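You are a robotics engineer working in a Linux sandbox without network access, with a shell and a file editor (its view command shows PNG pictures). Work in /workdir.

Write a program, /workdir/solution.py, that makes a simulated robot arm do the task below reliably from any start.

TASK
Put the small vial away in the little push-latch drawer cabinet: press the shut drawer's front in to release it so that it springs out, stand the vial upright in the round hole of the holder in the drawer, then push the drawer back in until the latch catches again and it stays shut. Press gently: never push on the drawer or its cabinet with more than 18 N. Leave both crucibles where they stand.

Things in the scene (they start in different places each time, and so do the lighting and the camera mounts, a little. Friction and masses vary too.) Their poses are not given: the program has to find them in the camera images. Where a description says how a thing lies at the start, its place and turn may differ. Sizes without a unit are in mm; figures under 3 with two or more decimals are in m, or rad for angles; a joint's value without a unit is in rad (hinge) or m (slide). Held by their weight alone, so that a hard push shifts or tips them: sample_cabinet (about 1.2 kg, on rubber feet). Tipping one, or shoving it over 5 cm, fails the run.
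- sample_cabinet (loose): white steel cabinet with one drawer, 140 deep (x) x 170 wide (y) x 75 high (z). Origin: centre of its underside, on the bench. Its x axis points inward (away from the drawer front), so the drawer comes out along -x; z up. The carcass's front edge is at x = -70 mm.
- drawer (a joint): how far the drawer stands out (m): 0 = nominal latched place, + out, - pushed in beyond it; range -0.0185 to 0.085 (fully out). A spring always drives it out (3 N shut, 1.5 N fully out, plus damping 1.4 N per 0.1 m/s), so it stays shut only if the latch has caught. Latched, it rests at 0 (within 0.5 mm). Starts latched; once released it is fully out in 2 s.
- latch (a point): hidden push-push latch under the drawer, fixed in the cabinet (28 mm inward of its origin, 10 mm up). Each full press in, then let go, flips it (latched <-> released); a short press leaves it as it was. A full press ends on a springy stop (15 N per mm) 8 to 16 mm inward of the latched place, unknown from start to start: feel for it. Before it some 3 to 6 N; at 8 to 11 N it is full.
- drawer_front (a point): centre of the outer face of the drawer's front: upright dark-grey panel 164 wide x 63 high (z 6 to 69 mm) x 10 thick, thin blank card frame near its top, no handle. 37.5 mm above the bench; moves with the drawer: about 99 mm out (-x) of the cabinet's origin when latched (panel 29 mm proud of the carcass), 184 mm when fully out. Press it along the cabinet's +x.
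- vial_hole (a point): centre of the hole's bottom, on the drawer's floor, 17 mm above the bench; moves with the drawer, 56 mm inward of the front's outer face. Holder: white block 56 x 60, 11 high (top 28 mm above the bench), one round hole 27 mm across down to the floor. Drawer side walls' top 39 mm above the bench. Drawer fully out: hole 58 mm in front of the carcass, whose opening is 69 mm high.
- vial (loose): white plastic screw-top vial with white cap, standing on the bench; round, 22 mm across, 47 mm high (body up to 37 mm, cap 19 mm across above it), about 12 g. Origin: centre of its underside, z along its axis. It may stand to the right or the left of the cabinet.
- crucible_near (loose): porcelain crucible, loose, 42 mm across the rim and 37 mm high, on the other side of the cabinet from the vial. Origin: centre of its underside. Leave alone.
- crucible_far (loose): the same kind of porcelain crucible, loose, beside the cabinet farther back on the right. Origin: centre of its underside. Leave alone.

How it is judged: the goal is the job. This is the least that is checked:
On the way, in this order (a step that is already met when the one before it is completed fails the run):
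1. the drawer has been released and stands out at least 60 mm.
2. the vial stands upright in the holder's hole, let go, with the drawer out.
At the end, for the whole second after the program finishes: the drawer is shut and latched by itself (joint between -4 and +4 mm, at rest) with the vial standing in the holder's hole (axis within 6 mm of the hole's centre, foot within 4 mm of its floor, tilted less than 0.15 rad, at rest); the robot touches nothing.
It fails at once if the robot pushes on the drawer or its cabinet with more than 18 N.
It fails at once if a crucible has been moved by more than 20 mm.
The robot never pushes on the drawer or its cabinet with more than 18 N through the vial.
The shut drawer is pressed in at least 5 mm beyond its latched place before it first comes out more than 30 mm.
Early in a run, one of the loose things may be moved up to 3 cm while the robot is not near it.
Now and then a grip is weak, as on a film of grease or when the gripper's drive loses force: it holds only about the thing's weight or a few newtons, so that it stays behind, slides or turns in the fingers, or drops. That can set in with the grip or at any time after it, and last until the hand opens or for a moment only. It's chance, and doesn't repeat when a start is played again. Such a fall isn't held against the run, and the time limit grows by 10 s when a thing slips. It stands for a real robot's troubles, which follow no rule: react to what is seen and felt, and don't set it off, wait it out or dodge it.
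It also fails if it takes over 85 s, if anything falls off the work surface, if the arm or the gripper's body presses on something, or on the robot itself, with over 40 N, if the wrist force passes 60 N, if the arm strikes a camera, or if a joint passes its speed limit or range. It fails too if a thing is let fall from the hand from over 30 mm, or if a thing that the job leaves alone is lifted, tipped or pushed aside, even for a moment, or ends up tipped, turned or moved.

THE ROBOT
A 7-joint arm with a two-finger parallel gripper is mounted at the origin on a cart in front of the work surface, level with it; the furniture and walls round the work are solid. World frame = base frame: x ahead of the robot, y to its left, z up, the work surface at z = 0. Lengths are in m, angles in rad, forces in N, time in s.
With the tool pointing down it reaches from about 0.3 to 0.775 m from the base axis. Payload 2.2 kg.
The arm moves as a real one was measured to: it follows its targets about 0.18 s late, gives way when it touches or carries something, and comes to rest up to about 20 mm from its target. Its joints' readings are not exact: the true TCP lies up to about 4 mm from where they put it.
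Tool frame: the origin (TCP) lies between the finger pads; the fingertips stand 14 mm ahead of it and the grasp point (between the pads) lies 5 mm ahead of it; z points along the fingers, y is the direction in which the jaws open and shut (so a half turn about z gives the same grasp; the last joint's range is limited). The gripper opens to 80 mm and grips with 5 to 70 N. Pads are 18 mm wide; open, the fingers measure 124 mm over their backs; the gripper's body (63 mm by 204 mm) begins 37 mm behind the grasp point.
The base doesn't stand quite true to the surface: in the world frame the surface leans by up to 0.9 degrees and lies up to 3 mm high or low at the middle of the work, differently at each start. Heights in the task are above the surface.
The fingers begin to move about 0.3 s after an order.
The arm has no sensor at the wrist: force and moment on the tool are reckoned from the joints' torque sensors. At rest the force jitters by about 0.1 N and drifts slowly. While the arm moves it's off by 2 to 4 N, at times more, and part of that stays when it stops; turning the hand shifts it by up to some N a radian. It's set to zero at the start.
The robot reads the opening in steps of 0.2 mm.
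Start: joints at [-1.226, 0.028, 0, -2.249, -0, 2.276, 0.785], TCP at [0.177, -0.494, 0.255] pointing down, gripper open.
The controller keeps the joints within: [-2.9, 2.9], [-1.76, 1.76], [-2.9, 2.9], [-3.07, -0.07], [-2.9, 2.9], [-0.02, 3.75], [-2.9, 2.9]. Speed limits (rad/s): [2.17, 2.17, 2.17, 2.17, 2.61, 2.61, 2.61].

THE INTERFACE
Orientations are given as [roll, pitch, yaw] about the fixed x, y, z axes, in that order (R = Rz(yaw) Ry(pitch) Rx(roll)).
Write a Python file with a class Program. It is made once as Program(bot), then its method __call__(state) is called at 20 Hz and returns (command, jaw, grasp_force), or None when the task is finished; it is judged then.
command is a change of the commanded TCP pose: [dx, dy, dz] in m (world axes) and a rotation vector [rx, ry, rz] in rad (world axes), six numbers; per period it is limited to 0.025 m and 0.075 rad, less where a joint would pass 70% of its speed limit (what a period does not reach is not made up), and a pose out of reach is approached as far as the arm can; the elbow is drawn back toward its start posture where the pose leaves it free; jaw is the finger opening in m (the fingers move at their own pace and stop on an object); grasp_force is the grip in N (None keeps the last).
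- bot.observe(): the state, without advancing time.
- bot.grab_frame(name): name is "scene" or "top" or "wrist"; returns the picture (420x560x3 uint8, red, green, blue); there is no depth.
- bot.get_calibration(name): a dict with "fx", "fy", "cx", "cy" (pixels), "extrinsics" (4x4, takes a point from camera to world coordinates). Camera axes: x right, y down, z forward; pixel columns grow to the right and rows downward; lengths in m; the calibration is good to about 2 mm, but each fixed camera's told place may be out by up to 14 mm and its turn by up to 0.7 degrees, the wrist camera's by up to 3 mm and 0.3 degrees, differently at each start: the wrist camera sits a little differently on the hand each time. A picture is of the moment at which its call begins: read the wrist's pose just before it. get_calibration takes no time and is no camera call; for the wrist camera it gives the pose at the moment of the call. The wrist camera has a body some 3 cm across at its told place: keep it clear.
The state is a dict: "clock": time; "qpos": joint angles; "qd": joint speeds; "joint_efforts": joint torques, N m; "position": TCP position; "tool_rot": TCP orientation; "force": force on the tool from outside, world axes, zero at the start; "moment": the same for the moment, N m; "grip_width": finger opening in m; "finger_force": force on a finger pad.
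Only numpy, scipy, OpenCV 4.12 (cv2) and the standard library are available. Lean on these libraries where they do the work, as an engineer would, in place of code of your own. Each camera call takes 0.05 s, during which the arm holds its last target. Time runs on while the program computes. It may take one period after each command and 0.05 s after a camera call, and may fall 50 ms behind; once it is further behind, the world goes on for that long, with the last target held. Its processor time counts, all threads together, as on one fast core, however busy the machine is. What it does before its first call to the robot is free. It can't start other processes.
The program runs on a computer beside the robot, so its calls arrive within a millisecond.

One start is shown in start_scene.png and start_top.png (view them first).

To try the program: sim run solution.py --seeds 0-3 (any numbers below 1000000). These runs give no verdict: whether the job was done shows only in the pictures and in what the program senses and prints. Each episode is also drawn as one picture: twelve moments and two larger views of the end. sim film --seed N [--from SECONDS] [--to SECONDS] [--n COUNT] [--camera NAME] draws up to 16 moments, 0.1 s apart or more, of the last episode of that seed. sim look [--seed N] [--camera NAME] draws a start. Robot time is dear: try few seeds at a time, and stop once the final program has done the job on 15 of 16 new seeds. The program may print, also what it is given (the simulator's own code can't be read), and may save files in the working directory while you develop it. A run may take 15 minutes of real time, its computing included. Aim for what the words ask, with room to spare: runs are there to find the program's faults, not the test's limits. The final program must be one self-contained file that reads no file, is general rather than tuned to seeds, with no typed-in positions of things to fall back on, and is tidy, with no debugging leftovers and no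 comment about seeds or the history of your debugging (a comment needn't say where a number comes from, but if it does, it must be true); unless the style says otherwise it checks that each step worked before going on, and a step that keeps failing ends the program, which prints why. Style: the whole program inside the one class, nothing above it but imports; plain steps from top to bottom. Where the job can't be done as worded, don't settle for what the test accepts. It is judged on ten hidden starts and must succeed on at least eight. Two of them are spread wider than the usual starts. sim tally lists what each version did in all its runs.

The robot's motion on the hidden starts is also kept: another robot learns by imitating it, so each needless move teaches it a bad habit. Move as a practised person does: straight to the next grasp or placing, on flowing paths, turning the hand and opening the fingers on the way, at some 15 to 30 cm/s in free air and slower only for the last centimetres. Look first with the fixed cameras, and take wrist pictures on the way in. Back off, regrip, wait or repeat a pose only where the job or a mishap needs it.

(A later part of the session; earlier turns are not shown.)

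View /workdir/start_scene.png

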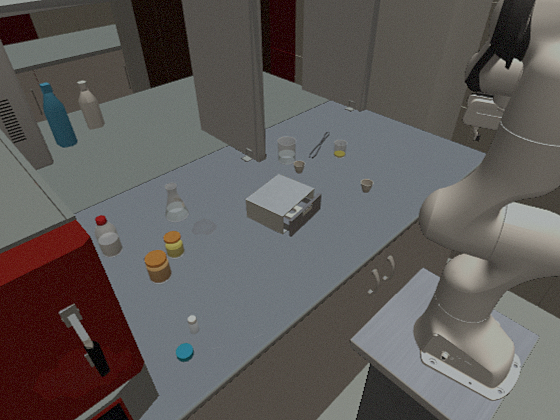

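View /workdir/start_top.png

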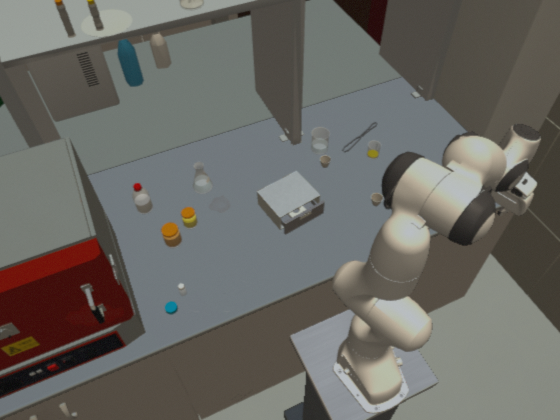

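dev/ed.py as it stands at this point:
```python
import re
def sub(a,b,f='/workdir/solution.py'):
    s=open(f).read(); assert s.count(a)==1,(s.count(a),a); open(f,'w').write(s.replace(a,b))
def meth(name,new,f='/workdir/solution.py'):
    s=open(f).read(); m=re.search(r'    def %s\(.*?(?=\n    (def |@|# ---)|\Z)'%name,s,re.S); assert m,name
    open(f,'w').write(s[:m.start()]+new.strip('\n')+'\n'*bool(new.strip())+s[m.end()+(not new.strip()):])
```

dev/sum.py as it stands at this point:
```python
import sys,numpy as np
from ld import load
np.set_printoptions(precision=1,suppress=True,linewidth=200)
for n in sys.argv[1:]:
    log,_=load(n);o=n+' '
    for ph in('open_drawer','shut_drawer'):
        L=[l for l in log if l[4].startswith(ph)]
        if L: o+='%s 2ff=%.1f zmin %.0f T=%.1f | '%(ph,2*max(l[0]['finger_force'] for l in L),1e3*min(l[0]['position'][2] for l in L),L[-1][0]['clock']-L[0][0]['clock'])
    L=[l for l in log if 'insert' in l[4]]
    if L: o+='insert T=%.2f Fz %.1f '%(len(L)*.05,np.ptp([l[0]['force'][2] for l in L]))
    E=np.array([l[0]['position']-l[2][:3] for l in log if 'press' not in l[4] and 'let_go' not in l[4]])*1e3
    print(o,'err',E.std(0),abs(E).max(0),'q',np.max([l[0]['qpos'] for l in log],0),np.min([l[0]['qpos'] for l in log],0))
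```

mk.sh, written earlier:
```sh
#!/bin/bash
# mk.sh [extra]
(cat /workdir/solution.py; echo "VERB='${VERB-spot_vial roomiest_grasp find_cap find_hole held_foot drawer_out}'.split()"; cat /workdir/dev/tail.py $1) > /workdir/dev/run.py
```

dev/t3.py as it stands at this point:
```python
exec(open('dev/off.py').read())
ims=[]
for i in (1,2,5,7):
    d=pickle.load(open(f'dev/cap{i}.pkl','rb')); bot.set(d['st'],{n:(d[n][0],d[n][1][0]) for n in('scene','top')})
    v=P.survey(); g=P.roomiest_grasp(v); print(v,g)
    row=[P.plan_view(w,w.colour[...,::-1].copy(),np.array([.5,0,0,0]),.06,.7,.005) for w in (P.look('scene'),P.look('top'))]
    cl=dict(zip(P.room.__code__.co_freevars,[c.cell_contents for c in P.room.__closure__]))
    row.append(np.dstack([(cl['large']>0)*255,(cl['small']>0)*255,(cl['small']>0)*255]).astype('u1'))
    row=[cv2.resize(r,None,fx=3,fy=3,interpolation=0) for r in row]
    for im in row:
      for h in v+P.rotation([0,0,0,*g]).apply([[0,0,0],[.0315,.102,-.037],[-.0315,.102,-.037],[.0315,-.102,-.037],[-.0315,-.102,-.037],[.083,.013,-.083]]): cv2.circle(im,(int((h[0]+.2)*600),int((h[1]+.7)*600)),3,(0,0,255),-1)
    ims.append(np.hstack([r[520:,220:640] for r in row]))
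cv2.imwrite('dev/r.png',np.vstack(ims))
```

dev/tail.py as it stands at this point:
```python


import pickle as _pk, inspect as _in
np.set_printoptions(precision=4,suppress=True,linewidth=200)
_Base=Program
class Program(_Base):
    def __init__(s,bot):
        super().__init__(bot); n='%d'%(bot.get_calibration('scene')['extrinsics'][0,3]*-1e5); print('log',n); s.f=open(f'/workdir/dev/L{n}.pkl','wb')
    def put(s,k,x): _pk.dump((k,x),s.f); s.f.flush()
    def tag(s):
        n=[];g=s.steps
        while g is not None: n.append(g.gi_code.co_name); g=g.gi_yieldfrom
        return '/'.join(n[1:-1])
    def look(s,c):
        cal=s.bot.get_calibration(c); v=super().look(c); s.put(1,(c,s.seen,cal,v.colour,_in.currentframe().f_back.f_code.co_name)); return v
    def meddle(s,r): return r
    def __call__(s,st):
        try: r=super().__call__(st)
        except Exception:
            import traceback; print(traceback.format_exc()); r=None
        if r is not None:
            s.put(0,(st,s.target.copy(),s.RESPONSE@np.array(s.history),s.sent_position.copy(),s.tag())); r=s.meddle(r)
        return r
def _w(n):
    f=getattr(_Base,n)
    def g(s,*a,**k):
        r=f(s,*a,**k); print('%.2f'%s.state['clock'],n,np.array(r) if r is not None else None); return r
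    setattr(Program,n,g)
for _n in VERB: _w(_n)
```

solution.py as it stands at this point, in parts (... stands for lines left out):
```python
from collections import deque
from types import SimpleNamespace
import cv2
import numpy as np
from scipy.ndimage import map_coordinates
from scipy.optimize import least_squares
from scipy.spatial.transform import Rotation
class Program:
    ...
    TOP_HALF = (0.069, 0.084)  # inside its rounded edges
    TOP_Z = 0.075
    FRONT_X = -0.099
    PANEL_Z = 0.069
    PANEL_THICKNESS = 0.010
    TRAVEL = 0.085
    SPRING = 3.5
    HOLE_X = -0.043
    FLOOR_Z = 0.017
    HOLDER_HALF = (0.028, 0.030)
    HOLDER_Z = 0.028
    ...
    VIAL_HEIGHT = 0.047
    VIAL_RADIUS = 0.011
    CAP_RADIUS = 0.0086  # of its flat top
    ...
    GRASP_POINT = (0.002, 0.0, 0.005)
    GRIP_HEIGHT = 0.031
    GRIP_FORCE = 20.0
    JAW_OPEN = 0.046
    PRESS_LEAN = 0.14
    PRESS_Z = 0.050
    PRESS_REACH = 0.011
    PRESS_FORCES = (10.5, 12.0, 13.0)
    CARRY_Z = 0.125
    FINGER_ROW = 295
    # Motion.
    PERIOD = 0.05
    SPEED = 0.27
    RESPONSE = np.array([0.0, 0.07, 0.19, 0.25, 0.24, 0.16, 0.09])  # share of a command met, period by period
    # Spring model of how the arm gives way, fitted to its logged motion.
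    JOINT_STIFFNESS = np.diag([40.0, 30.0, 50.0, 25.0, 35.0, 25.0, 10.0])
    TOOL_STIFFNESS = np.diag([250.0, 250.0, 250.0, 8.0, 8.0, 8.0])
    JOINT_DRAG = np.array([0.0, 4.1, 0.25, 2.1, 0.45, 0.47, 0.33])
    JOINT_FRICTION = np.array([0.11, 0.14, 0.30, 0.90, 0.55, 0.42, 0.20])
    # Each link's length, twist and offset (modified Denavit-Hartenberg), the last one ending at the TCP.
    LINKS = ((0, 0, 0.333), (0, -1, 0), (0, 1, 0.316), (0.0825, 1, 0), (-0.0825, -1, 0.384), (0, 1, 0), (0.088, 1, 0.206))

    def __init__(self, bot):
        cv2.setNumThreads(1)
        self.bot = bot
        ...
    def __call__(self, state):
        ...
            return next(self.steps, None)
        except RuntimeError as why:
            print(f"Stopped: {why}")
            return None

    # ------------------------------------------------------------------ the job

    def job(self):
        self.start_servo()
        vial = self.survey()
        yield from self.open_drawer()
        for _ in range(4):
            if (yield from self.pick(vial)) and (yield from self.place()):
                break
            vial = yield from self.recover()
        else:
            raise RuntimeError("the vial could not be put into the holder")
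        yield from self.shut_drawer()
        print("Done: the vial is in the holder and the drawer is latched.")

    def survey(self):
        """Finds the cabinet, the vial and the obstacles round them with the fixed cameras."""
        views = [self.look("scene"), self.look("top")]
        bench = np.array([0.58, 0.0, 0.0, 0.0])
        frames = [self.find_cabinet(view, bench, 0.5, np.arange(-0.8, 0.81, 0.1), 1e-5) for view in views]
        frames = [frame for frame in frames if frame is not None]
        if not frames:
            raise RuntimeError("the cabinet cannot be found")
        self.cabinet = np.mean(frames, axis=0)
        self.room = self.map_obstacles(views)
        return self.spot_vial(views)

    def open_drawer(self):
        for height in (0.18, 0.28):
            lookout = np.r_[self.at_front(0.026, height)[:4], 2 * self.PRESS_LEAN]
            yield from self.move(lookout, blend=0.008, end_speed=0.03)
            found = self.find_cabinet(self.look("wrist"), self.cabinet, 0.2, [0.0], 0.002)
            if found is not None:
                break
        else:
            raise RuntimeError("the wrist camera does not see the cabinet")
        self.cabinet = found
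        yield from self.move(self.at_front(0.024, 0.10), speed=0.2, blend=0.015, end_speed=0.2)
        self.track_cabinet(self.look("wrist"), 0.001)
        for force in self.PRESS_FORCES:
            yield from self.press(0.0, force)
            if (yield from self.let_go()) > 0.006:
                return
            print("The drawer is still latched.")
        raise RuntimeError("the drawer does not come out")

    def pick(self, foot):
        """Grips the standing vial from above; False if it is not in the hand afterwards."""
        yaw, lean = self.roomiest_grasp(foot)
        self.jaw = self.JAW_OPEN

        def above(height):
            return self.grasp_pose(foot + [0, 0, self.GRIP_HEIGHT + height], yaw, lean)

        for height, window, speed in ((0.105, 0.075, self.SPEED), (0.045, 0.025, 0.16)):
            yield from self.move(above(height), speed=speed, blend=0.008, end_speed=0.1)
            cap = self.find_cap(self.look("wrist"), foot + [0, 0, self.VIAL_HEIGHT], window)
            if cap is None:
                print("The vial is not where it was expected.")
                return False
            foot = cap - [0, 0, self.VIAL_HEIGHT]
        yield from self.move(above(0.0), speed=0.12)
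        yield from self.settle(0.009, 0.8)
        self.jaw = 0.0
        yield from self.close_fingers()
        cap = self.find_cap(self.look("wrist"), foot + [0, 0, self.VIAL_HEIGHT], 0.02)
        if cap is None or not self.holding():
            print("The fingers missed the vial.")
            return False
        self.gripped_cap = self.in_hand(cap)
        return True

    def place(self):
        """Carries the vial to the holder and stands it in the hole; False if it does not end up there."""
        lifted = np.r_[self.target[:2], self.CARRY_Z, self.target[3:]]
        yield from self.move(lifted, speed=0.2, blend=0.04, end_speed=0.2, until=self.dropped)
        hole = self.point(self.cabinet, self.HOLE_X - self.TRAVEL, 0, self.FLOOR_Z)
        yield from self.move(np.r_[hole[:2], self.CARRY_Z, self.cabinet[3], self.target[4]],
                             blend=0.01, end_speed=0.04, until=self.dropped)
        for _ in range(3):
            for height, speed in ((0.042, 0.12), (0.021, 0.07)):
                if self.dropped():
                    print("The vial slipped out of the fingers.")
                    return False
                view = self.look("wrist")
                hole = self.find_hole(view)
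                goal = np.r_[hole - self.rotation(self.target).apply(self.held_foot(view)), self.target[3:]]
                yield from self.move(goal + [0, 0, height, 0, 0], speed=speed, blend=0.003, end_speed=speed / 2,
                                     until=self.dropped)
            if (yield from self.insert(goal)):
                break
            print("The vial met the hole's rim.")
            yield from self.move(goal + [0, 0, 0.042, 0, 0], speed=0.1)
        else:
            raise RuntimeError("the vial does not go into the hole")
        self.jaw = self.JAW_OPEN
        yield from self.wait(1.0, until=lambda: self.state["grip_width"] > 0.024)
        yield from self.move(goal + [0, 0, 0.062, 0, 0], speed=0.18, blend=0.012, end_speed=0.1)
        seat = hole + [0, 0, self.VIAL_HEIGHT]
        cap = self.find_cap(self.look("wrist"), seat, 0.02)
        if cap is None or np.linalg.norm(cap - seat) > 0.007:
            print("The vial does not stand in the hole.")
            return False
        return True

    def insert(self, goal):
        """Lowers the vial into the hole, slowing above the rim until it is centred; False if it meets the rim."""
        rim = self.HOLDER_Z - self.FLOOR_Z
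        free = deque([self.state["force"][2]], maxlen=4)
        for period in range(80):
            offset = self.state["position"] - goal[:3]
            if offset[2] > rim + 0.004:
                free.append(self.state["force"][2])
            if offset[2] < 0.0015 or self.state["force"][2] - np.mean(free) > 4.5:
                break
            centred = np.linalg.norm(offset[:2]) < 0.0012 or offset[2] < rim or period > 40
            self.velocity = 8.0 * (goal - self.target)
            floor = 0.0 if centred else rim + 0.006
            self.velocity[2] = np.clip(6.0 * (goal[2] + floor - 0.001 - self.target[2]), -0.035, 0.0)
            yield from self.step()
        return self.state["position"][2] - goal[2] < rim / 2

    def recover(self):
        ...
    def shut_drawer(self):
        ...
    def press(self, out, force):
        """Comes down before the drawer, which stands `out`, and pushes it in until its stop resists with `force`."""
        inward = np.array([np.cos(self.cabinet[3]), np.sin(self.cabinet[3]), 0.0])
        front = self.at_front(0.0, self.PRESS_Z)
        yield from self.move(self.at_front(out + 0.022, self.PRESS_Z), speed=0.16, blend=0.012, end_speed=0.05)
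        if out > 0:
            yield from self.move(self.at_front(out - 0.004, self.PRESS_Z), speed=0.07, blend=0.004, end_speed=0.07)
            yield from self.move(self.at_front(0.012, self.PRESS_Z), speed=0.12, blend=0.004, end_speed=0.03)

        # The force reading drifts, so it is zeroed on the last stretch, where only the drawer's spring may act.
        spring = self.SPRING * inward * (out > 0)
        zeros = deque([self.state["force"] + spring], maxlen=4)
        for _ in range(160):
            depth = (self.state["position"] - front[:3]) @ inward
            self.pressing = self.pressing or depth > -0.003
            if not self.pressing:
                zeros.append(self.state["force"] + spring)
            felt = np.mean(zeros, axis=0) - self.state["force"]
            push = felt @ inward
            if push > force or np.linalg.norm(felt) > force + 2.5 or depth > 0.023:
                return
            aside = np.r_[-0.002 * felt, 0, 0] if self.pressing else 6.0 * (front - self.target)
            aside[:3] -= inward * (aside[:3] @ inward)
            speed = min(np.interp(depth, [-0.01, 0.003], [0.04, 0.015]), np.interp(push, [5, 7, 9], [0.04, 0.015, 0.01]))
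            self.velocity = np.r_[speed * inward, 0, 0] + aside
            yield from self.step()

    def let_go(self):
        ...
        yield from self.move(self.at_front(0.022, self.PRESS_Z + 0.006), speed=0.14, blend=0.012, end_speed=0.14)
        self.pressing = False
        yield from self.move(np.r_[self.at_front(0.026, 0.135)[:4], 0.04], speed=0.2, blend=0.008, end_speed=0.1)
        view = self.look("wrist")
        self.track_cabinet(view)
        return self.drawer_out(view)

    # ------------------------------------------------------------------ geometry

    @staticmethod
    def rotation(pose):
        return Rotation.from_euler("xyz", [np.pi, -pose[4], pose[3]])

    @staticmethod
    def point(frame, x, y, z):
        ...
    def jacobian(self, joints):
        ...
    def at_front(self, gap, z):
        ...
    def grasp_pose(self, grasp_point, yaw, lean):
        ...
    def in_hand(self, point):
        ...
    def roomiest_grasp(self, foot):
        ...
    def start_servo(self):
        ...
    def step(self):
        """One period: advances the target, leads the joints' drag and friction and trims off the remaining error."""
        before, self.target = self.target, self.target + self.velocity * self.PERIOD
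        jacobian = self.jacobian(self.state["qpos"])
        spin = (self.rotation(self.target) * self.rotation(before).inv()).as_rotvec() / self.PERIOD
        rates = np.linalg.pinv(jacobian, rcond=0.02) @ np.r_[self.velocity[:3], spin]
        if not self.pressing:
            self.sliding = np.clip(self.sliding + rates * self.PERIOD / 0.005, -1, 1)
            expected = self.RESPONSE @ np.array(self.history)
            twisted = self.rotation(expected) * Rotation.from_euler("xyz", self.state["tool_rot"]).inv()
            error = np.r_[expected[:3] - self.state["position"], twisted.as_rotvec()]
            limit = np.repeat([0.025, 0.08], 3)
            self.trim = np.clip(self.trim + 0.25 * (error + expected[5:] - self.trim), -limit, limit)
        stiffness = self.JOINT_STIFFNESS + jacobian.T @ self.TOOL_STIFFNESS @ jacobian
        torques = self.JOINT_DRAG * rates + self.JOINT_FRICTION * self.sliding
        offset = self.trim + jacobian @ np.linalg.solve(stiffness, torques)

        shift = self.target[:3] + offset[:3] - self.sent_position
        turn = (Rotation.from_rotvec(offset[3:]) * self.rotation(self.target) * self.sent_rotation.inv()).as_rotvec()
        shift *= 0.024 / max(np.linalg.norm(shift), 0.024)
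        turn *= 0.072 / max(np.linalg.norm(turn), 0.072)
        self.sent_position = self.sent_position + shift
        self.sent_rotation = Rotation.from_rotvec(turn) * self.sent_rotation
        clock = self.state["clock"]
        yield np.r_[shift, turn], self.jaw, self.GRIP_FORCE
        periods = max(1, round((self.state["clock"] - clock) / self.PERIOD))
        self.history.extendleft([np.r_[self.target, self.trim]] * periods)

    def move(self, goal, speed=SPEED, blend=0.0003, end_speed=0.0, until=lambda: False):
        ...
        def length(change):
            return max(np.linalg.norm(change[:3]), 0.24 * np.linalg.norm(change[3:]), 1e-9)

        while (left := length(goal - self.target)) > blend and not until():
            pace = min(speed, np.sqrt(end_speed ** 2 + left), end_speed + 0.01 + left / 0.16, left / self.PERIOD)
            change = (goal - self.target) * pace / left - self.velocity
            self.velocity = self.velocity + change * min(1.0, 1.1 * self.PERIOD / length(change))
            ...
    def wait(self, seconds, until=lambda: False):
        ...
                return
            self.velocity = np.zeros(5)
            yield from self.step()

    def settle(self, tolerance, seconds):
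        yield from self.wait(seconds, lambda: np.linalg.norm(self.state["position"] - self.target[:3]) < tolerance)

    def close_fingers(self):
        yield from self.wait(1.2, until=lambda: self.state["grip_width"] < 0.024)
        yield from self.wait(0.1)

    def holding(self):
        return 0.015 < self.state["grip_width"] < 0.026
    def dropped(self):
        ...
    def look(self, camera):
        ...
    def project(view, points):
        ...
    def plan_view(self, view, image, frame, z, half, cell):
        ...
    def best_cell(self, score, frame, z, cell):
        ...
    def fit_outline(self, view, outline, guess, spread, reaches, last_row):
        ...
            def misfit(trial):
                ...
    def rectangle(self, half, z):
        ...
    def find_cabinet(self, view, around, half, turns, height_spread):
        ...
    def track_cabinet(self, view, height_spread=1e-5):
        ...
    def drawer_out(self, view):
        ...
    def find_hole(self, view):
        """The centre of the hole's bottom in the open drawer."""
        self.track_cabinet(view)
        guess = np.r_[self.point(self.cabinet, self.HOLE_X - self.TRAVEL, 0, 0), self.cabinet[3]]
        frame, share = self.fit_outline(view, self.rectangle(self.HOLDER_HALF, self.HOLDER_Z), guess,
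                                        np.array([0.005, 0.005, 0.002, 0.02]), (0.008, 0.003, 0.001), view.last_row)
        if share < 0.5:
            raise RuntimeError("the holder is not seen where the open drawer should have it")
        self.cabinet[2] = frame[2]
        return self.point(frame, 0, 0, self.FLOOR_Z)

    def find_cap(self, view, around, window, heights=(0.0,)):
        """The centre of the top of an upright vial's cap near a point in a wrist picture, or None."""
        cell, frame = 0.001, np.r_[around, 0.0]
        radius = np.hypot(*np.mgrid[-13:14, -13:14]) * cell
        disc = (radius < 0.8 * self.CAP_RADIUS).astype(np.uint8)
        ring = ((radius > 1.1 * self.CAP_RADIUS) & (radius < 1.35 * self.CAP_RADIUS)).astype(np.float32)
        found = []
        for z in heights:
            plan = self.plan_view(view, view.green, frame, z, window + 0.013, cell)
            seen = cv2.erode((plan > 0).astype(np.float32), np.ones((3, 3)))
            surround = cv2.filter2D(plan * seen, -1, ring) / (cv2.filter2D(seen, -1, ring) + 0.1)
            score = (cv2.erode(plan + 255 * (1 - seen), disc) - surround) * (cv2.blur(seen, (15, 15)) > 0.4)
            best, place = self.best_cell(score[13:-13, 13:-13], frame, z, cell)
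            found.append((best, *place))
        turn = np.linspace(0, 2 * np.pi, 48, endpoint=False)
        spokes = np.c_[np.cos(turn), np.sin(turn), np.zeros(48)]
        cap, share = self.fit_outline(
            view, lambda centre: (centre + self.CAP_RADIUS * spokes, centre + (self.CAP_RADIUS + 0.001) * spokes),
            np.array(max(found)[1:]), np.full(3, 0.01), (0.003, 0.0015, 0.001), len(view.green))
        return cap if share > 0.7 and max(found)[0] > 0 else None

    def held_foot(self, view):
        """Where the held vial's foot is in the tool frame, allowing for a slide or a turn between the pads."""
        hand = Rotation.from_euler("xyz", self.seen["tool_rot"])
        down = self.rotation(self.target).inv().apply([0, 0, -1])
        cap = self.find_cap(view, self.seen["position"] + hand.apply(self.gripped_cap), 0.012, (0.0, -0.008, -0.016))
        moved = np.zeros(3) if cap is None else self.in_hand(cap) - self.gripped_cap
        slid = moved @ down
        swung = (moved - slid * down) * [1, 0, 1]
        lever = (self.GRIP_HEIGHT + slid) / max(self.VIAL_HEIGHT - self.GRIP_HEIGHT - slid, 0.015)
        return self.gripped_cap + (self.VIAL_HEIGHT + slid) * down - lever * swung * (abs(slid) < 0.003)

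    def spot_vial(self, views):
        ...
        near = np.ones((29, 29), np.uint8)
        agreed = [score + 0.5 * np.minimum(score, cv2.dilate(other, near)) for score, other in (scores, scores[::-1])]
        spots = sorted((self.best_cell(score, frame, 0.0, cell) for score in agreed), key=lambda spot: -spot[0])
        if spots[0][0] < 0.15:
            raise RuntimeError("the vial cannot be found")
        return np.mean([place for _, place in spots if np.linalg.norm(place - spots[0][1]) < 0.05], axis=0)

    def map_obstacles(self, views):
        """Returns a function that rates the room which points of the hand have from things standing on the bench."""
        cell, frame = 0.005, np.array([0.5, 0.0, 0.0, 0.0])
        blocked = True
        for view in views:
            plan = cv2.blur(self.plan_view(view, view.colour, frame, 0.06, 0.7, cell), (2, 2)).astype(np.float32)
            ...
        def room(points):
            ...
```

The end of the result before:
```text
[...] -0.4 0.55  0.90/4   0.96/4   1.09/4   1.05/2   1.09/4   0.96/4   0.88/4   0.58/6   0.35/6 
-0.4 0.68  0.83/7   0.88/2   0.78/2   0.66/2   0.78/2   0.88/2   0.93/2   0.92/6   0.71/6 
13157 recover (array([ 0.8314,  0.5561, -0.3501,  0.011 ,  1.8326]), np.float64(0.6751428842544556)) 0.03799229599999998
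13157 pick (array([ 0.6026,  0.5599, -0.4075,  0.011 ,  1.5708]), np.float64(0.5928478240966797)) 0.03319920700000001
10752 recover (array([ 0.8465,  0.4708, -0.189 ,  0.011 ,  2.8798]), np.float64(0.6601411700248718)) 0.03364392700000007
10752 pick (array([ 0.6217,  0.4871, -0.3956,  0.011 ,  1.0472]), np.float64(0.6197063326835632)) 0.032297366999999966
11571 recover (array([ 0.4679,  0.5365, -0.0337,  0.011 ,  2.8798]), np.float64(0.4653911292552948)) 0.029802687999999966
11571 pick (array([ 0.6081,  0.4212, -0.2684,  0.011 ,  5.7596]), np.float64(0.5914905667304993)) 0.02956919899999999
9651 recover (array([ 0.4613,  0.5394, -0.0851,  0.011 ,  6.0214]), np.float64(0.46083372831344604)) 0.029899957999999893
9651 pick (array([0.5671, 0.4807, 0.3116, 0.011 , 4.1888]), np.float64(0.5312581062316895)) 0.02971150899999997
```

```bash
cd /workdir; cat > dev/e6.py <<'E'
from ed import *
sub("[0.0, 4.1, 0.25, 2.1, 0.45, 0.47, 0.33]","[0.0, 3.8, 0.7, 3.0, 0.1, 0.3, 0.2]")
sub("[0.11, 0.14, 0.30, 0.90, 0.55, 0.42, 0.20]","[0.05, 0.27, 0.18, 0.7, 0.75, 0.54, 0.3]")
sub('''            self.trim = np.clip(self.trim + 0.25 * (error''','''            gain = np.interp(np.linalg.norm(self.velocity[:3]), [0.08, 0.2], [0.25, 0.1])
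            self.trim = np.clip(self.trim + gain * (error''')
sub("1.1 * self.PERIOD / length(change)","0.9 * self.PERIOD / length(change)")
sub("np.linalg.norm(offset[:2]) < 0.0012 or offset[2] < rim or period > 40","np.linalg.norm(offset[:2]) < 0.0012 + 0.00007 * period or offset[2] < rim")
sub("PRESS_FORCES = (10.5, 12.0, 13.0)","PRESS_FORCES = (10.7, 12.0, 12.5)")
sub('''            push = felt @ inward
            if push > force or np.linalg.norm(felt) > force + 2.5''','''            push = (felt @ inward + 2 * self.state["finger_force"]) / 2  # by the joints and by the two pads
            if push > force or np.linalg.norm(felt) > force + 3.0''')
sub("    CARRY_Z = 0.125\n","    CARRY_Z = 0.125\n    RIGHTING_LEAN = -0.7\n")
meth('job','''
    def job(self):
        self.start_servo()
        foot = self.survey()
        yield from self.open_drawer()
        for _ in range(4):
            if (yield from self.pick(foot)) and (yield from self.place()):
                break
            foot = yield from self.recover(foot)
            if self.seated(foot):
                break
        else:
            raise RuntimeError("the vial could not be put into the holder")
        yield from self.shut_drawer()
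        print("Done: the vial is in the holder and the drawer is latched.")
''')
sub('''        self.room = self.map_obstacles(views)
        return self.spot_vial(views)
''','''        self.hole = None
        foot = self.spot_vial(views)
        self.map_obstacles(views, foot)
        return foot
''')
sub("        self.hole = None\n","")
meth('pick','''
    def pick(self, foot):
        """Grips the standing vial from above; False if it is not in the hand afterwards."""
        yaw, lean = self.roomiest_grasp(foot)
        self.jaw = self.JAW_OPEN

        def above(height):
            return self.grasp_pose(foot + [0, 0, self.GRIP_HEIGHT + height], yaw, lean)

        for height, window, speed in ((0.105, 0.075, self.SPEED), (0.045, 0.025, 0.16)):
            yield from self.move(above(height), speed=speed, blend=0.008, end_speed=0.1)
            cap = self.find_cap(self.look("wrist"), foot + [0, 0, self.VIAL_HEIGHT], window)
            if cap is None:
                print("The vial is not where it was expected.")
                return False
            foot = cap - [0, 0, self.VIAL_HEIGHT]
        yield from self.move(above(0.0), speed=0.12)
        yield from self.settle(0.009)
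        yield from self.grip(2 * self.VIAL_RADIUS)
        cap = self.find_cap(self.look("wrist"), foot + [0, 0, self.VIAL_HEIGHT], 0.02)
        if cap is None or self.dropped():
            print("The fingers missed the vial.")
            return False
        self.gripped_cap = self.in_hand(cap)
        return True
''')
meth('place','''
    def place(self):
        """Carries the vial to the holder and stands it in the hole; False if it does not end up there."""
        lifted = np.r_[self.target[:2], self.CARRY_Z, self.target[3:]]
        yield from self.move(lifted, speed=0.2, blend=0.04, end_speed=0.2, until=self.dropped)
        yield from self.move(np.r_[self.hole[:2], self.CARRY_Z, self.cabinet[3], self.target[4]],
                             blend=0.01, end_speed=0.04, until=self.dropped)
        for _ in range(3):
            for height, speed in ((0.042, 0.12), (0.021, 0.07)):
                if not self.dropped():
                    view = self.look("wrist")
                    self.find_hole(view)
                    goal = np.r_[self.hole - self.rotation(self.target).apply(self.held_foot(view)), self.target[3:]]
                    yield from self.move(goal + [0, 0, height, 0, 0], speed=speed, blend=0.003, end_speed=speed / 2,
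                                         until=self.dropped)
            if self.dropped():
                print("The vial slipped out of the fingers.")
                return False
            if (yield from self.insert(goal)):
                break
            print("The vial met the hole's rim.")
            yield from self.move(goal + [0, 0, 0.042, 0, 0], speed=0.1)
        else:
            raise RuntimeError("the vial does not go into the hole")
        yield from self.release(self.JAW_OPEN)
        yield from self.move(goal + [0, 0, 0.062, 0, 0], speed=0.18, blend=0.012, end_speed=0.1)
        cap = self.find_cap(self.look("wrist"), self.hole + [0, 0, self.VIAL_HEIGHT], 0.02)
        if cap is None or not self.seated(cap - [0, 0, self.VIAL_HEIGHT]):
            print("The vial does not stand in the hole.")
            return False
        return True
''')
sub('''            if (yield from self.let_go()) > 0.006:
                return
''','''            if (yield from self.let_go()) > 0.006:
                self.hole = self.point(self.cabinet, self.HOLE_X - self.TRAVEL, 0, self.FLOOR_Z)
                return
''')
sub('''        """The centre of the hole's bottom in the open drawer."""''','''        """Measures the centre of the hole's bottom from the holder in the open drawer."""''')
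sub("        return self.point(frame, 0, 0, self.FLOOR_Z)","        self.hole = self.point(frame, 0, 0, self.FLOOR_Z)")
meth('recover','')
sub('''    # ------------------------------------------------------------------ geometry
''','''    # ------------------------------------------------------------------ after a slip

    def recover(self, origin):
        """Finds the lost vial, stands it up if it lies on the bench, and returns its foot."""
        self.jaw = self.JAW_OPEN
        for _ in range(5):
            foot, lying = yield from self.search(origin)
            if foot is not None:
                return foot
            print("The vial lies on its side.")
            yield from self.stand_up(*lying)
        raise RuntimeError("the vial cannot be stood up")

    def search(self, origin):
        """Looks down from here, then along the vial's way; returns (standing foot, None) or (None, lying pose)."""
        yield from self.move(np.r_[self.target[:2], 0.2, self.target[3:]], speed=0.2, blend=0.06, end_speed=0.2)
        here = self.target[:2].copy()
        for spot in (here, self.hole[:2], (self.hole[:2] + origin[:2]) / 2, origin[:2]):
            yield from self.move(self.lookout(spot))
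            yield from self.wait(0.5)
            view = self.look("wrist")
            for around, window, heights in ((self.hole, 0.008, (0.0,)),
                                            (np.r_[spot, 0.0], 0.13, (0.0,)),
                                            (self.hole, 0.05, (0.0, self.HOLDER_Z - self.FLOOR_Z))):
                cap = self.find_cap(view, around + [0, 0, self.VIAL_HEIGHT], window, heights)
                if cap is not None:
                    return cap - [0, 0, self.VIAL_HEIGHT], None
            lying = self.find_lying(view, spot)
            if lying is not None:
                return None, lying
        raise RuntimeError("the vial is neither standing nor lying free on the bench; it may lie in the drawer")

    def lookout(self, spot):
        """An upright pose above a spot, turned no more than its surroundings ask."""
        yaws = [yaw for yaw in self.target[3] + np.arange(-1.5, 1.51, 0.15) if self.reachable(spot, yaw, 0.0)]
        return max((np.r_[spot, 0.2, yaw, 0.0] for yaw in yaws),
                   key=lambda pose: min(self.gaps(pose)[0], 0.03) - 0.01 * abs(pose[3] - self.target[3]))

    def stand_up(self, centre, heading):
        """Stands the lying vial up by a quarter turn of the leaning hand, or first moves it where that can be done."""
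        def over(spot, yaw, lean):
            return self.grasp_pose(np.r_[spot[:2], bench + 0.004 + 0.009 * (np.cos(lean) + abs(np.sin(lean)))], yaw, lean)

        def room(pose):
            return self.gaps(pose).min() if self.reachable(pose, *pose[3:]) else -1.0

        bench = centre[2] - self.VIAL_RADIUS
        grips = [(quarter, lean) for quarter in range(-4, 5) for lean in (0.0, -0.45, 0.45)]
        grips += [(quarter, self.RIGHTING_LEAN) for quarter in (-4, 0, 4)]
        quarter, lean = max(grips, key=lambda grip: min(room(over(centre, heading + grip[0] * np.pi / 2, grip[1])), 0.015)
                            + 0.006 * (grip[1] == self.RIGHTING_LEAN) - 0.002 * (grip[0] % 2 + (grip[1] != 0)))
        take = over(centre, heading + quarter * np.pi / 2, lean)
        if room(take) < 0.002:
            raise RuntimeError("the vial lies where the hand has no room to grip it")

        options = []
        for reach in (0.43, 0.49, 0.55, 0.61):
            for bearing in np.arange(-0.8, 0.81, 0.1):
                spot = reach * np.array([np.cos(bearing), np.sin(bearing)])
                if lean == self.RIGHTING_LEAN:
                    upright = np.r_[spot, bench + self.VIAL_HEIGHT / 2 - 0.004]
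                    plans = [[self.grasp_pose(upright, bearing + 1.7, lean + np.pi / 2)]]
                else:
                    plans = [[over(spot, bearing + (turn + quarter * np.pi / 2 + 2) % (2 * np.pi) - 2, lean),
                              over(spot, bearing + turn, self.RIGHTING_LEAN)] for turn in (-1.2, 0.4, 1.6)]
                options += [(min(*map(room, poses), 0.03) - 0.03 * np.linalg.norm(spot - centre[:2]), *poses[0])
                            for poses in plans]
        put = np.array(max(options)[1:])

        width = self.VIAL_HEIGHT if quarter % 2 else 2 * self.VIAL_RADIUS
        self.jaw = width + 0.024
        yield from self.come_down(take)
        yield from self.grip(width)
        yield from self.move(np.r_[take[:2], 0.13, take[3:]], speed=0.15, blend=0.02, end_speed=0.1)
        if not self.dropped():
            yield from self.come_down(put)
        yield from self.release(width + 0.024)

    def come_down(self, goal):
        """Moves above a pose near the bench and down to it, or until the bench is felt."""
        yield from self.move(np.r_[goal[:2], 0.13, goal[3:]], speed=0.22, blend=0.008)
        yield from self.move(goal + [0, 0, 0.025, 0, 0], speed=0.12, blend=0.002, end_speed=0.025)
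        yield from self.move(goal + [0, 0, 0.014, 0, 0], speed=0.025, blend=0.002, end_speed=0.025)
        free = self.state["force"][2]
        yield from self.move(goal, speed=0.02, until=lambda: self.state["force"][2] - free > 4.0)
        yield from self.wait(0.3, until=lambda: self.state["force"][2] - free > 4.0)
        self.target[2] = self.state["position"][2]

    # ------------------------------------------------------------------ geometry
''')
meth('roomiest_grasp','''
    def seated(self, foot):
        return np.linalg.norm(foot[:2] - self.hole[:2]) < 0.006 and abs(foot[2] - self.hole[2]) < 0.006

    @staticmethod
    def reachable(position, yaw, lean):
        """Whether the wrist joints stay well inside their ranges at this yaw and lean."""
        turn = yaw - np.arctan2(position[1], position[0])
        return -1.87 + 4.0 * max(lean, 0) < turn < 3.1 - 1.2 * max(-lean, 0)

    def gaps(self, pose):
        """The hand's distances from the cabinet and large things, from jar-sized things, and from low things."""
        hand = pose[:3] + self.rotation(pose).apply(self.HAND)
        cells = ((hand[:, :2] - self.map_origin) / self.MAP_CELL).T[::-1]
        large, small, low = (map_coordinates(distance, cells, order=1, mode="nearest") for distance in self.distances)
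        local = Rotation.from_euler("z", -self.cabinet[3]).apply(hand - self.cabinet[:3])
        outside = np.abs(local[:, None] - self.BOXES[:, :3]) - self.BOXES[:, 3:]
        cabinet = np.linalg.norm(np.maximum(outside, 0), axis=2) + np.minimum(outside.max(axis=2), 0)
        return np.array([min(large.min(), cabinet.min()),
                         small[hand[:, 2] < 0.11].min(initial=1.0), low[hand[:, 2] < 0.05].min(initial=1.0)])

    def roomiest_grasp(self, foot):
        """Yaw and lean nearest the placing pose that keep the hand and its camera clear of obstacles."""
        options = []
        for lean in (0.0, 0.12, 0.24):
            for yaw in self.cabinet[3] + np.arange(-2.0, 2.01, 0.1):
                if self.reachable(foot, yaw, lean):
                    large, small, _ = self.gaps(self.grasp_pose(foot + [0, 0, self.GRIP_HEIGHT], yaw, lean))
                    room = min(large, 0.04) + 0.5 * min(small, 0.025)
                    options.append((room - 0.006 * abs(yaw - self.cabinet[3]) - 0.02 * lean, yaw, lean))
        return max(options)[1:]
''')
sub('''    # Vial.
''','''    # Centres and half sizes of the carcass, the open drawer's tray and its front panel.
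    BOXES = np.array([[0.0, 0.0, 0.0375, 0.07, 0.085, 0.0375],
                      [-0.122, 0.0, 0.0195, 0.052, 0.067, 0.0195],
                      [-0.179, 0.0, 0.0345, 0.005, 0.082, 0.0345]])
    # Vial.
''')
sub('''    # Motion.
''','''    # Points on the gripper's body, the open fingers, the wrist camera and the wrist, in the tool frame.
    HAND = np.array([(x, y, z) for x in (-0.0315, 0.0315) for y in np.linspace(-0.102, 0.102, 13) for z in (-0.032, -0.07)]
                    + [(x, y, 0.01) for x in (-0.009, 0.009) for y in (-0.033, 0.0, 0.033)]
                    + [(0.066 + x, 0.013 + y, -0.079 + z) for x, y, z in 0.017 * np.r_[np.eye(3), -np.eye(3)]]
                    + [(0.05 * np.cos(turn), 0.05 * np.sin(turn), z) for turn in range(6) for z in (-0.14, -0.22)])
    MAP_CELL = 0.005
    # Motion.
''')
meth('settle','''
    def settle(self, tolerance):
        yield from self.wait(0.8, lambda: np.linalg.norm(self.state["position"] - self.target[:3]) < tolerance)
''')
meth('close_fingers','''
    def grip(self, width):
        self.jaw = 0.0
        yield from self.wait(1.2, until=lambda: self.state["grip_width"] < width + 0.002)
        yield from self.wait(0.1)
''')
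meth('holding','''
    def release(self, opening):
        self.jaw, held = opening, self.state["grip_width"]
        yield from self.wait(1.0, until=lambda: self.state["grip_width"] > held + 0.003)
''')
sub("        return cap if share > 0.7 and max(found)[0] > 0 else None","        return cap if share > 0.7 and max(found)[0] > 0 and abs(cap[2] - max(found)[3]) < 0.015 else None")
sub('''    def held_foot(''','''    def find_lying(self, view, spot):
        """The centre of the vial lying on the bench near a spot and the heading of its cap, or None."""
        cell, frame = 0.0015, np.r_[spot, self.cabinet[2], 0.0]
        plan = self.plan_view(view, view.green[:view.last_row], frame, self.VIAL_RADIUS, 0.24, cell)
        plan[plan == 0] = np.median(plan[plan > 0])
        y, x = np.mgrid[-24:25, -24:25] * cell
        found = []
        for heading in np.linspace(-np.pi, np.pi, 48, endpoint=False):
            along = x * np.cos(heading) + y * np.sin(heading) + self.VIAL_HEIGHT / 2
            across = np.abs(y * np.cos(heading) - x * np.sin(heading))
            body = (along > 0) & (along < 0.036) & (across < 0.009)
            cap = (along > 0.039) & (along < self.VIAL_HEIGHT) & (across < 0.008)
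            template = cv2.GaussianBlur((0.4 * body + cap).astype(np.float32), (0, 0), 0.7)
            best, place = self.best_cell(cv2.matchTemplate(plan, template, cv2.TM_CCOEFF_NORMED), frame, self.VIAL_RADIUS, cell)
            found.append((best, *place, heading))
        best, *centre, heading = max(found)
        return (np.array(centre), heading) if best > 0.68 else None

    def held_foot(''')
meth('map_obstacles','''
    def map_obstacles(self, views, foot):
        """Maps the distance from large, jar-sized and low things: what is unlike the bench to both fixed cameras."""
        frame = np.array([0.5, 0.0, 0.0, 0.0])
        tall = low = 1
        for view in views:
            high, flat = (cv2.blur(self.plan_view(view, view.colour, frame, z, 0.7, self.MAP_CELL), (2, 2)) for z in (0.06, 0.02))
            bench = np.median(high[70:-70:2, 100:-80:2], axis=(0, 1))
            tall = tall & (np.abs(high / bench - 1).max(axis=2) > 0.2).astype(np.uint8)
            marked = (cv2.absdiff(flat, cv2.medianBlur(flat, 25)) / bench).max(axis=2) > 0.12
            low = low & cv2.dilate(marked.astype(np.uint8), np.ones((5, 5)))
        tall = cv2.morphologyEx(tall, cv2.MORPH_CLOSE, np.ones((3, 3)))
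        self.map_origin = frame[:2] - len(tall) // 2 * self.MAP_CELL

        # The cabinet is known by its own shape, and the vial is no obstacle.
        keep = np.ones_like(tall)
        corners = self.point(self.cabinet, np.array([-0.16, -0.16, 0.12, 0.12]), np.array([-0.12, 0.13, 0.13, -0.12]), 0)
        cells = np.round((np.vstack([corners, foot])[:, :2] - self.map_origin) / self.MAP_CELL).astype(np.int32)
        cv2.fillConvexPoly(keep, cells[:4], 0)
        cv2.circle(keep, cells[4].tolist(), 10, 0, -1)
        masks = [cv2.morphologyEx(tall * keep, cv2.MORPH_OPEN, np.ones((size, size))) for size in (17, 5)] + [low * keep]
        self.distances = [self.MAP_CELL * (cv2.distanceTransform(1 - mask, cv2.DIST_L2, 5)
                                           - cv2.distanceTransform(mask, cv2.DIST_L2, 5)) for mask in masks]
''')
E
cd dev; python3 e6.py; cat > t3.py <<'E'
import os; os.chdir('/workdir')
exec(open('dev/off.py').read())
ims=[]
for i in range(8):
    d=pickle.load(open(f'dev/cap{i}.pkl','rb')); bot.set(d['st'],{n:(d[n][0],d[n][1][0]) for n in('scene','top')})
    t=time.process_time();v=P.survey();t1=time.process_time(); g=P.roomiest_grasp(v); pose=P.grasp_pose(v+[0,0,.031],*g);print(v,np.array(g),P.gaps(pose),t1-t,time.process_time()-t1)
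    w=P.look('top');row=[P.plan_view(w,w.colour[...,::-1].copy(),np.array([.5,0,0,0]),.03,.7,.005),np.dstack([(d>0)*255 for d in P.distances]).astype('u1')]
    row=[cv2.resize(r,None,fx=2,fy=2,interpolation=0) for r in row]
    for im in row:
      for h in pose[:3]+P.rotation(pose).apply(P.HAND): cv2.circle(im,(int((h[0]+.2)*400),int((h[1]+.7)*400)),1,(0,0,255),-1)
    ims.append(np.hstack([r[40:,160:420] for r in row]))
cv2.imwrite('dev/r.png',np.vstack([np.hstack(ims[:4]),np.hstack(ims[4:])]))
E
python3 t3.py
```

View /workdir/dev/r.png

```text
[ 0.6025 -0.39    0.    ] [0.037 0.   ] [0.0604 0.2339 0.0307] 0.08718721699999998 0.009848255999999944
[0.495 0.425 0.   ] [-1.0551  0.    ] [0.0406 0.0406 0.0704] 0.08351329799999996 0.0063487269999999985
[0.4337 0.46   0.    ] [1.3683 0.24  ] [0.0404 0.0165 0.015 ] 0.0819773479999999 0.007285927000000081
[ 0.4337 -0.2888  0.    ] [-0.3063  0.    ] [0.2037 0.1061 0.1333] 0.07733214 0.008936105999999944
[ 0.4213 -0.2525  0.    ] [-0.1397  0.    ] [0.0749 0.0904 0.1129] 0.07852686999999992 0.009067856000000152
[0.5225 0.3063 0.    ] [0.0158 0.    ] [0.1323 0.0243 0.0701] 0.07874928900000011 0.006902398000000032
[ 0.5088 -0.3925  0.    ] [-0.2661  0.    ] [0.2372 0.1999 0.0228] 0.08009431900000008 0.008972816999999855
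[0.39   0.3375 0.    ] [-0.172  0.   ] [0.0523 0.1013 0.0541] 0.08015511999999991 0.006423147000000018
```

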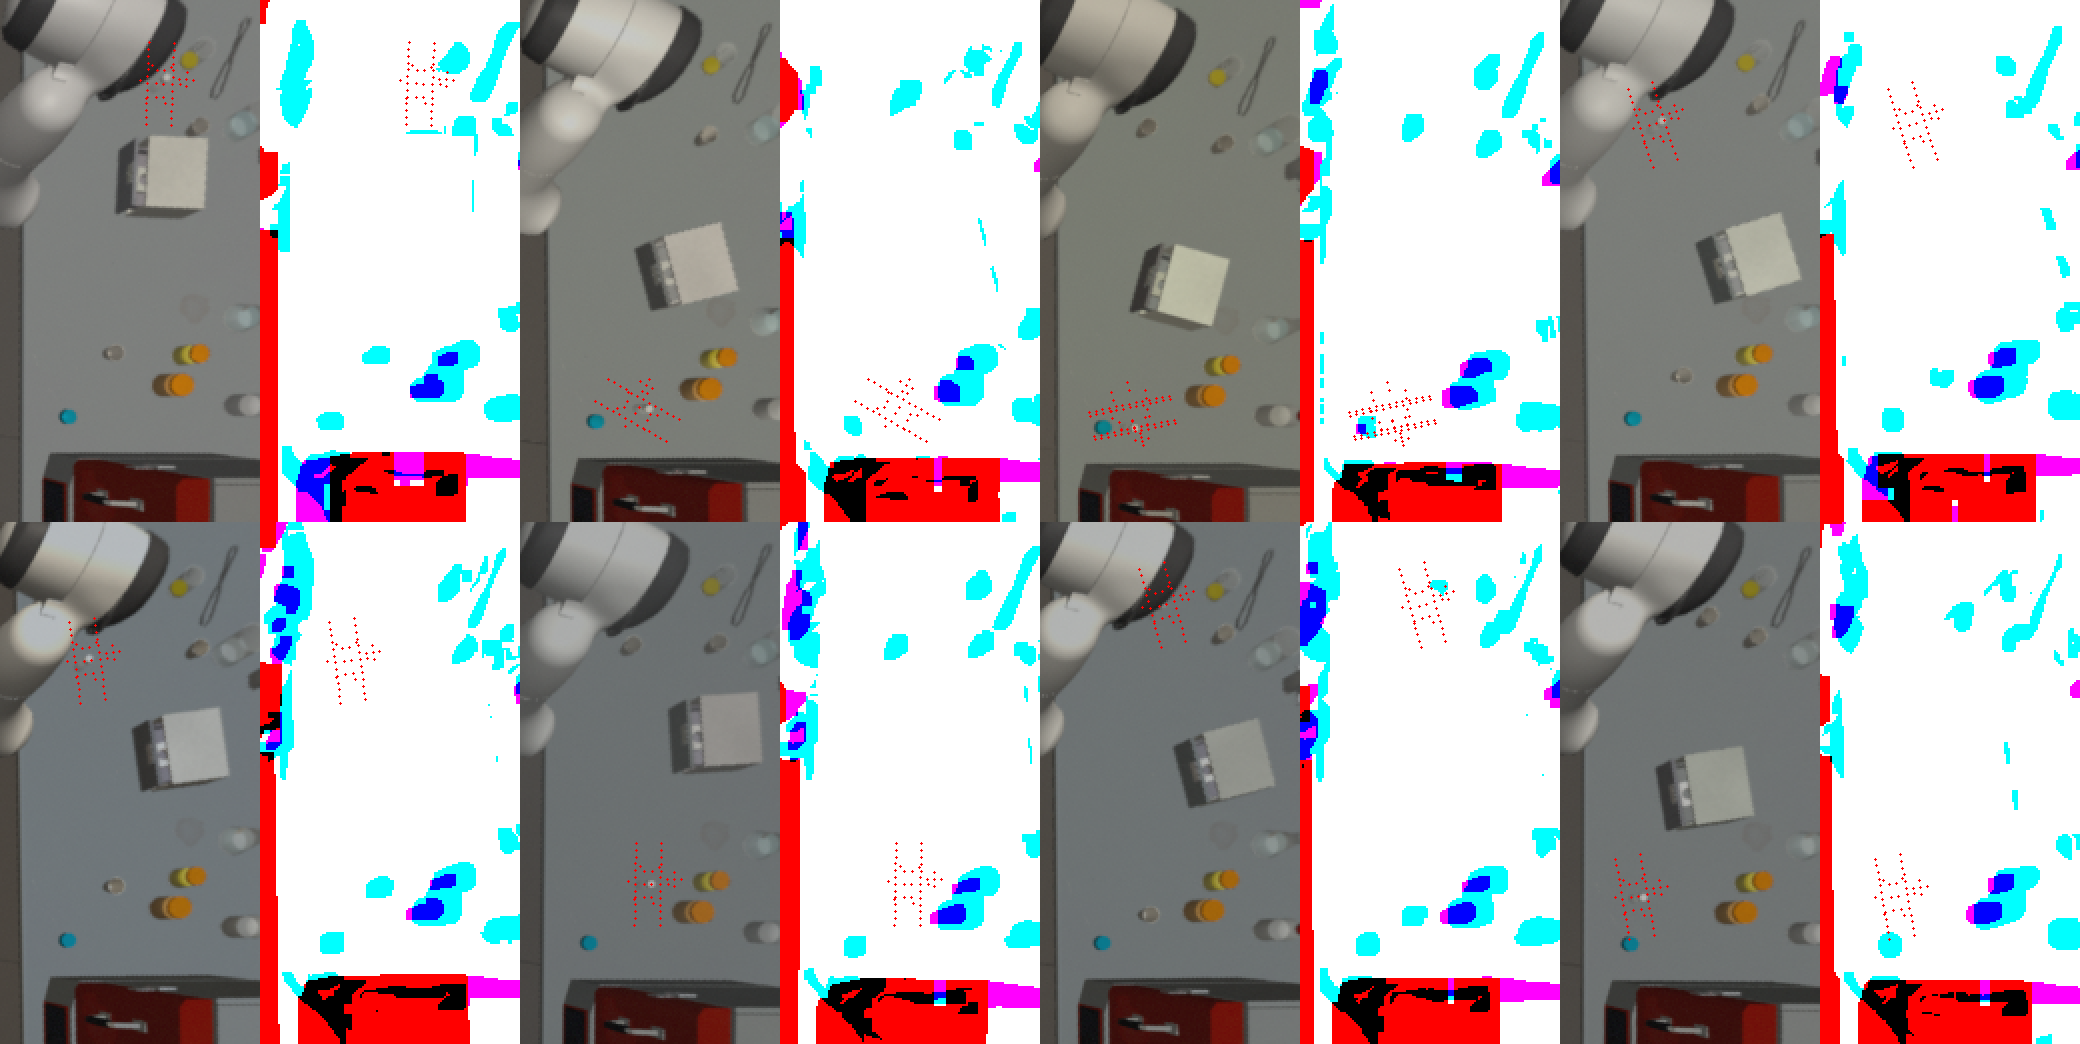

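```bash
cd /workdir; echo "WHEN={13157:.15,10752:.9,11571:0.95,9651:.6}" > dev/when.py; VERB="find_lying" dev/mk.sh "dev/when.py dev/drop.py"; sed -i 's/np.array(r) if r is not None else None/r/' dev/run.py dev/tail.py; sim run dev/run.py --seeds 3-6; cd dev; python3 sum.py 13157 10752 11571 9651
```

```text
seed 3: ran (53.67 s, 0.22 s of it while the program computed)
  peaks (forces smoothed over 0.04 s; joint_speed as a share of its limit): {'wrist_N': 11.2, 'joint_speed': 0.54}
  printed:
    log 13157
    The vial slipped out of the fingers.
    12.15 find_lying (array([ 0.5541, -0.3669,  0.0104]), np.float64(2.094395102393195))
    The vial lies on its side.
    27.26 find_lying (array([ 0.5024, -0.3515,  0.0104]), np.float64(-1.8325957145940461))
    The vial lies on its side.
    Done: the vial is in the holder and the drawer is latched.
seed 4: ran (54.35 s, 0.2 s of it while the program computed)
  peaks (forces smoothed over 0.04 s; joint_speed as a share of its limit): {'wrist_N': 12.01, 'joint_speed': 0.63}
  printed:
    log 10752
    The vial slipped out of the fingers.
    14.15 find_lying (array([ 0.4661, -0.2121,  0.0123]), np.float64(3.0106929596902177))
    The vial lies on its side.
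    25.65 find_lying (array([ 0.449 , -0.2025,  0.0123]), np.float64(1.3089969389957465))
    The vial lies on its side.
    Done: the vial is in the holder and the drawer is latched.
seed 5: ran (30.45 s, 0.05 s of it while the program computed)
  peaks (forces smoothed over 0.04 s; joint_speed as a share of its limit): {'wrist_N': 26.12, 'joint_speed': 0.33}
  printed:
    log 11571
    The fingers missed the vial.
    The vial slipped out of the fingers.
    Done: the vial is in the holder and the drawer is latched.
seed 6: ran (47.59 s, 0.29 s of it while the program computed)
  peaks (forces smoothed over 0.04 s; joint_speed as a share of its limit): {'wrist_N': 11.46, 'joint_speed': 0.54}
  printed:
    log 9651
    The vial slipped out of the fingers.
    13.70 find_lying None
    15.22 find_lying None
    16.98 find_lying None
    18.73 find_lying (array([0.476 , 0.2343, 0.0153]), np.float64(2.2252947962927694))
    The vial lies on its side.
    Done: the vial is in the holder and the drawer is latched.
seed 3 drawn, picture: /workdir/pics/film_30_3.png
seed 4 drawn, picture: /workdir/pics/film_30_4.png
seed 5 drawn, picture: /workdir/pics/film_30_5.png
seed 6 drawn, picture: /workdir/pics/film_30_6.png
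4 run
13157 open_drawer 2ff=10.4 zmin 51 T=6.7 | shut_drawer 2ff=11.1 zmin 44 T=5.4 | insert T=0.90 Fz 0.9  err [2.  2.  2.9] [ 6.9  9.9 11.3] q [-0.3  1.   0.9 -1.5  0.5  3.   2. ] [-1.6 -0.1 -0.3 -2.7 -0.1  1.9 -1.9]
10752 open_drawer 2ff=11.4 zmin 53 T=7.4 | shut_drawer 2ff=11.8 zmin 47 T=5.5 | insert T=0.90 Fz 2.0  err [1.8 1.9 2.8] [ 7.9  7.3 10.2] q [ 0.1  0.7  0.5 -1.8  0.8  2.9  2.3] [-1.2 -0.2 -0.2 -2.7 -1.1  2.  -1.9]
11571 open_drawer 2ff=12.2 zmin 51 T=7.0 | shut_drawer 2ff=10.8 zmin 45 T=5.2 | insert T=1.05 Fz 2.0  err [3.  2.5 5.9] [ 7.7 10.7 27.9] q [ 0.   0.5  0.4 -2.2  0.1  3.   1.2] [-1.2 -0.2 -0.1 -2.7 -0.3  2.3  0.3]
9651 open_drawer 2ff=10.5 zmin 55 T=7.5 | shut_drawer 2ff=11.4 zmin 51 T=5.9 | insert T=0.95 Fz 0.9  err [2.  2.5 2.8] [ 7.3  9.  10.2] q [ 0.9  0.8  0.4 -1.9  0.8  2.9  1.4] [-1.2 -0.1 -0.3 -2.6 -1.1  2.  -1.7]
```

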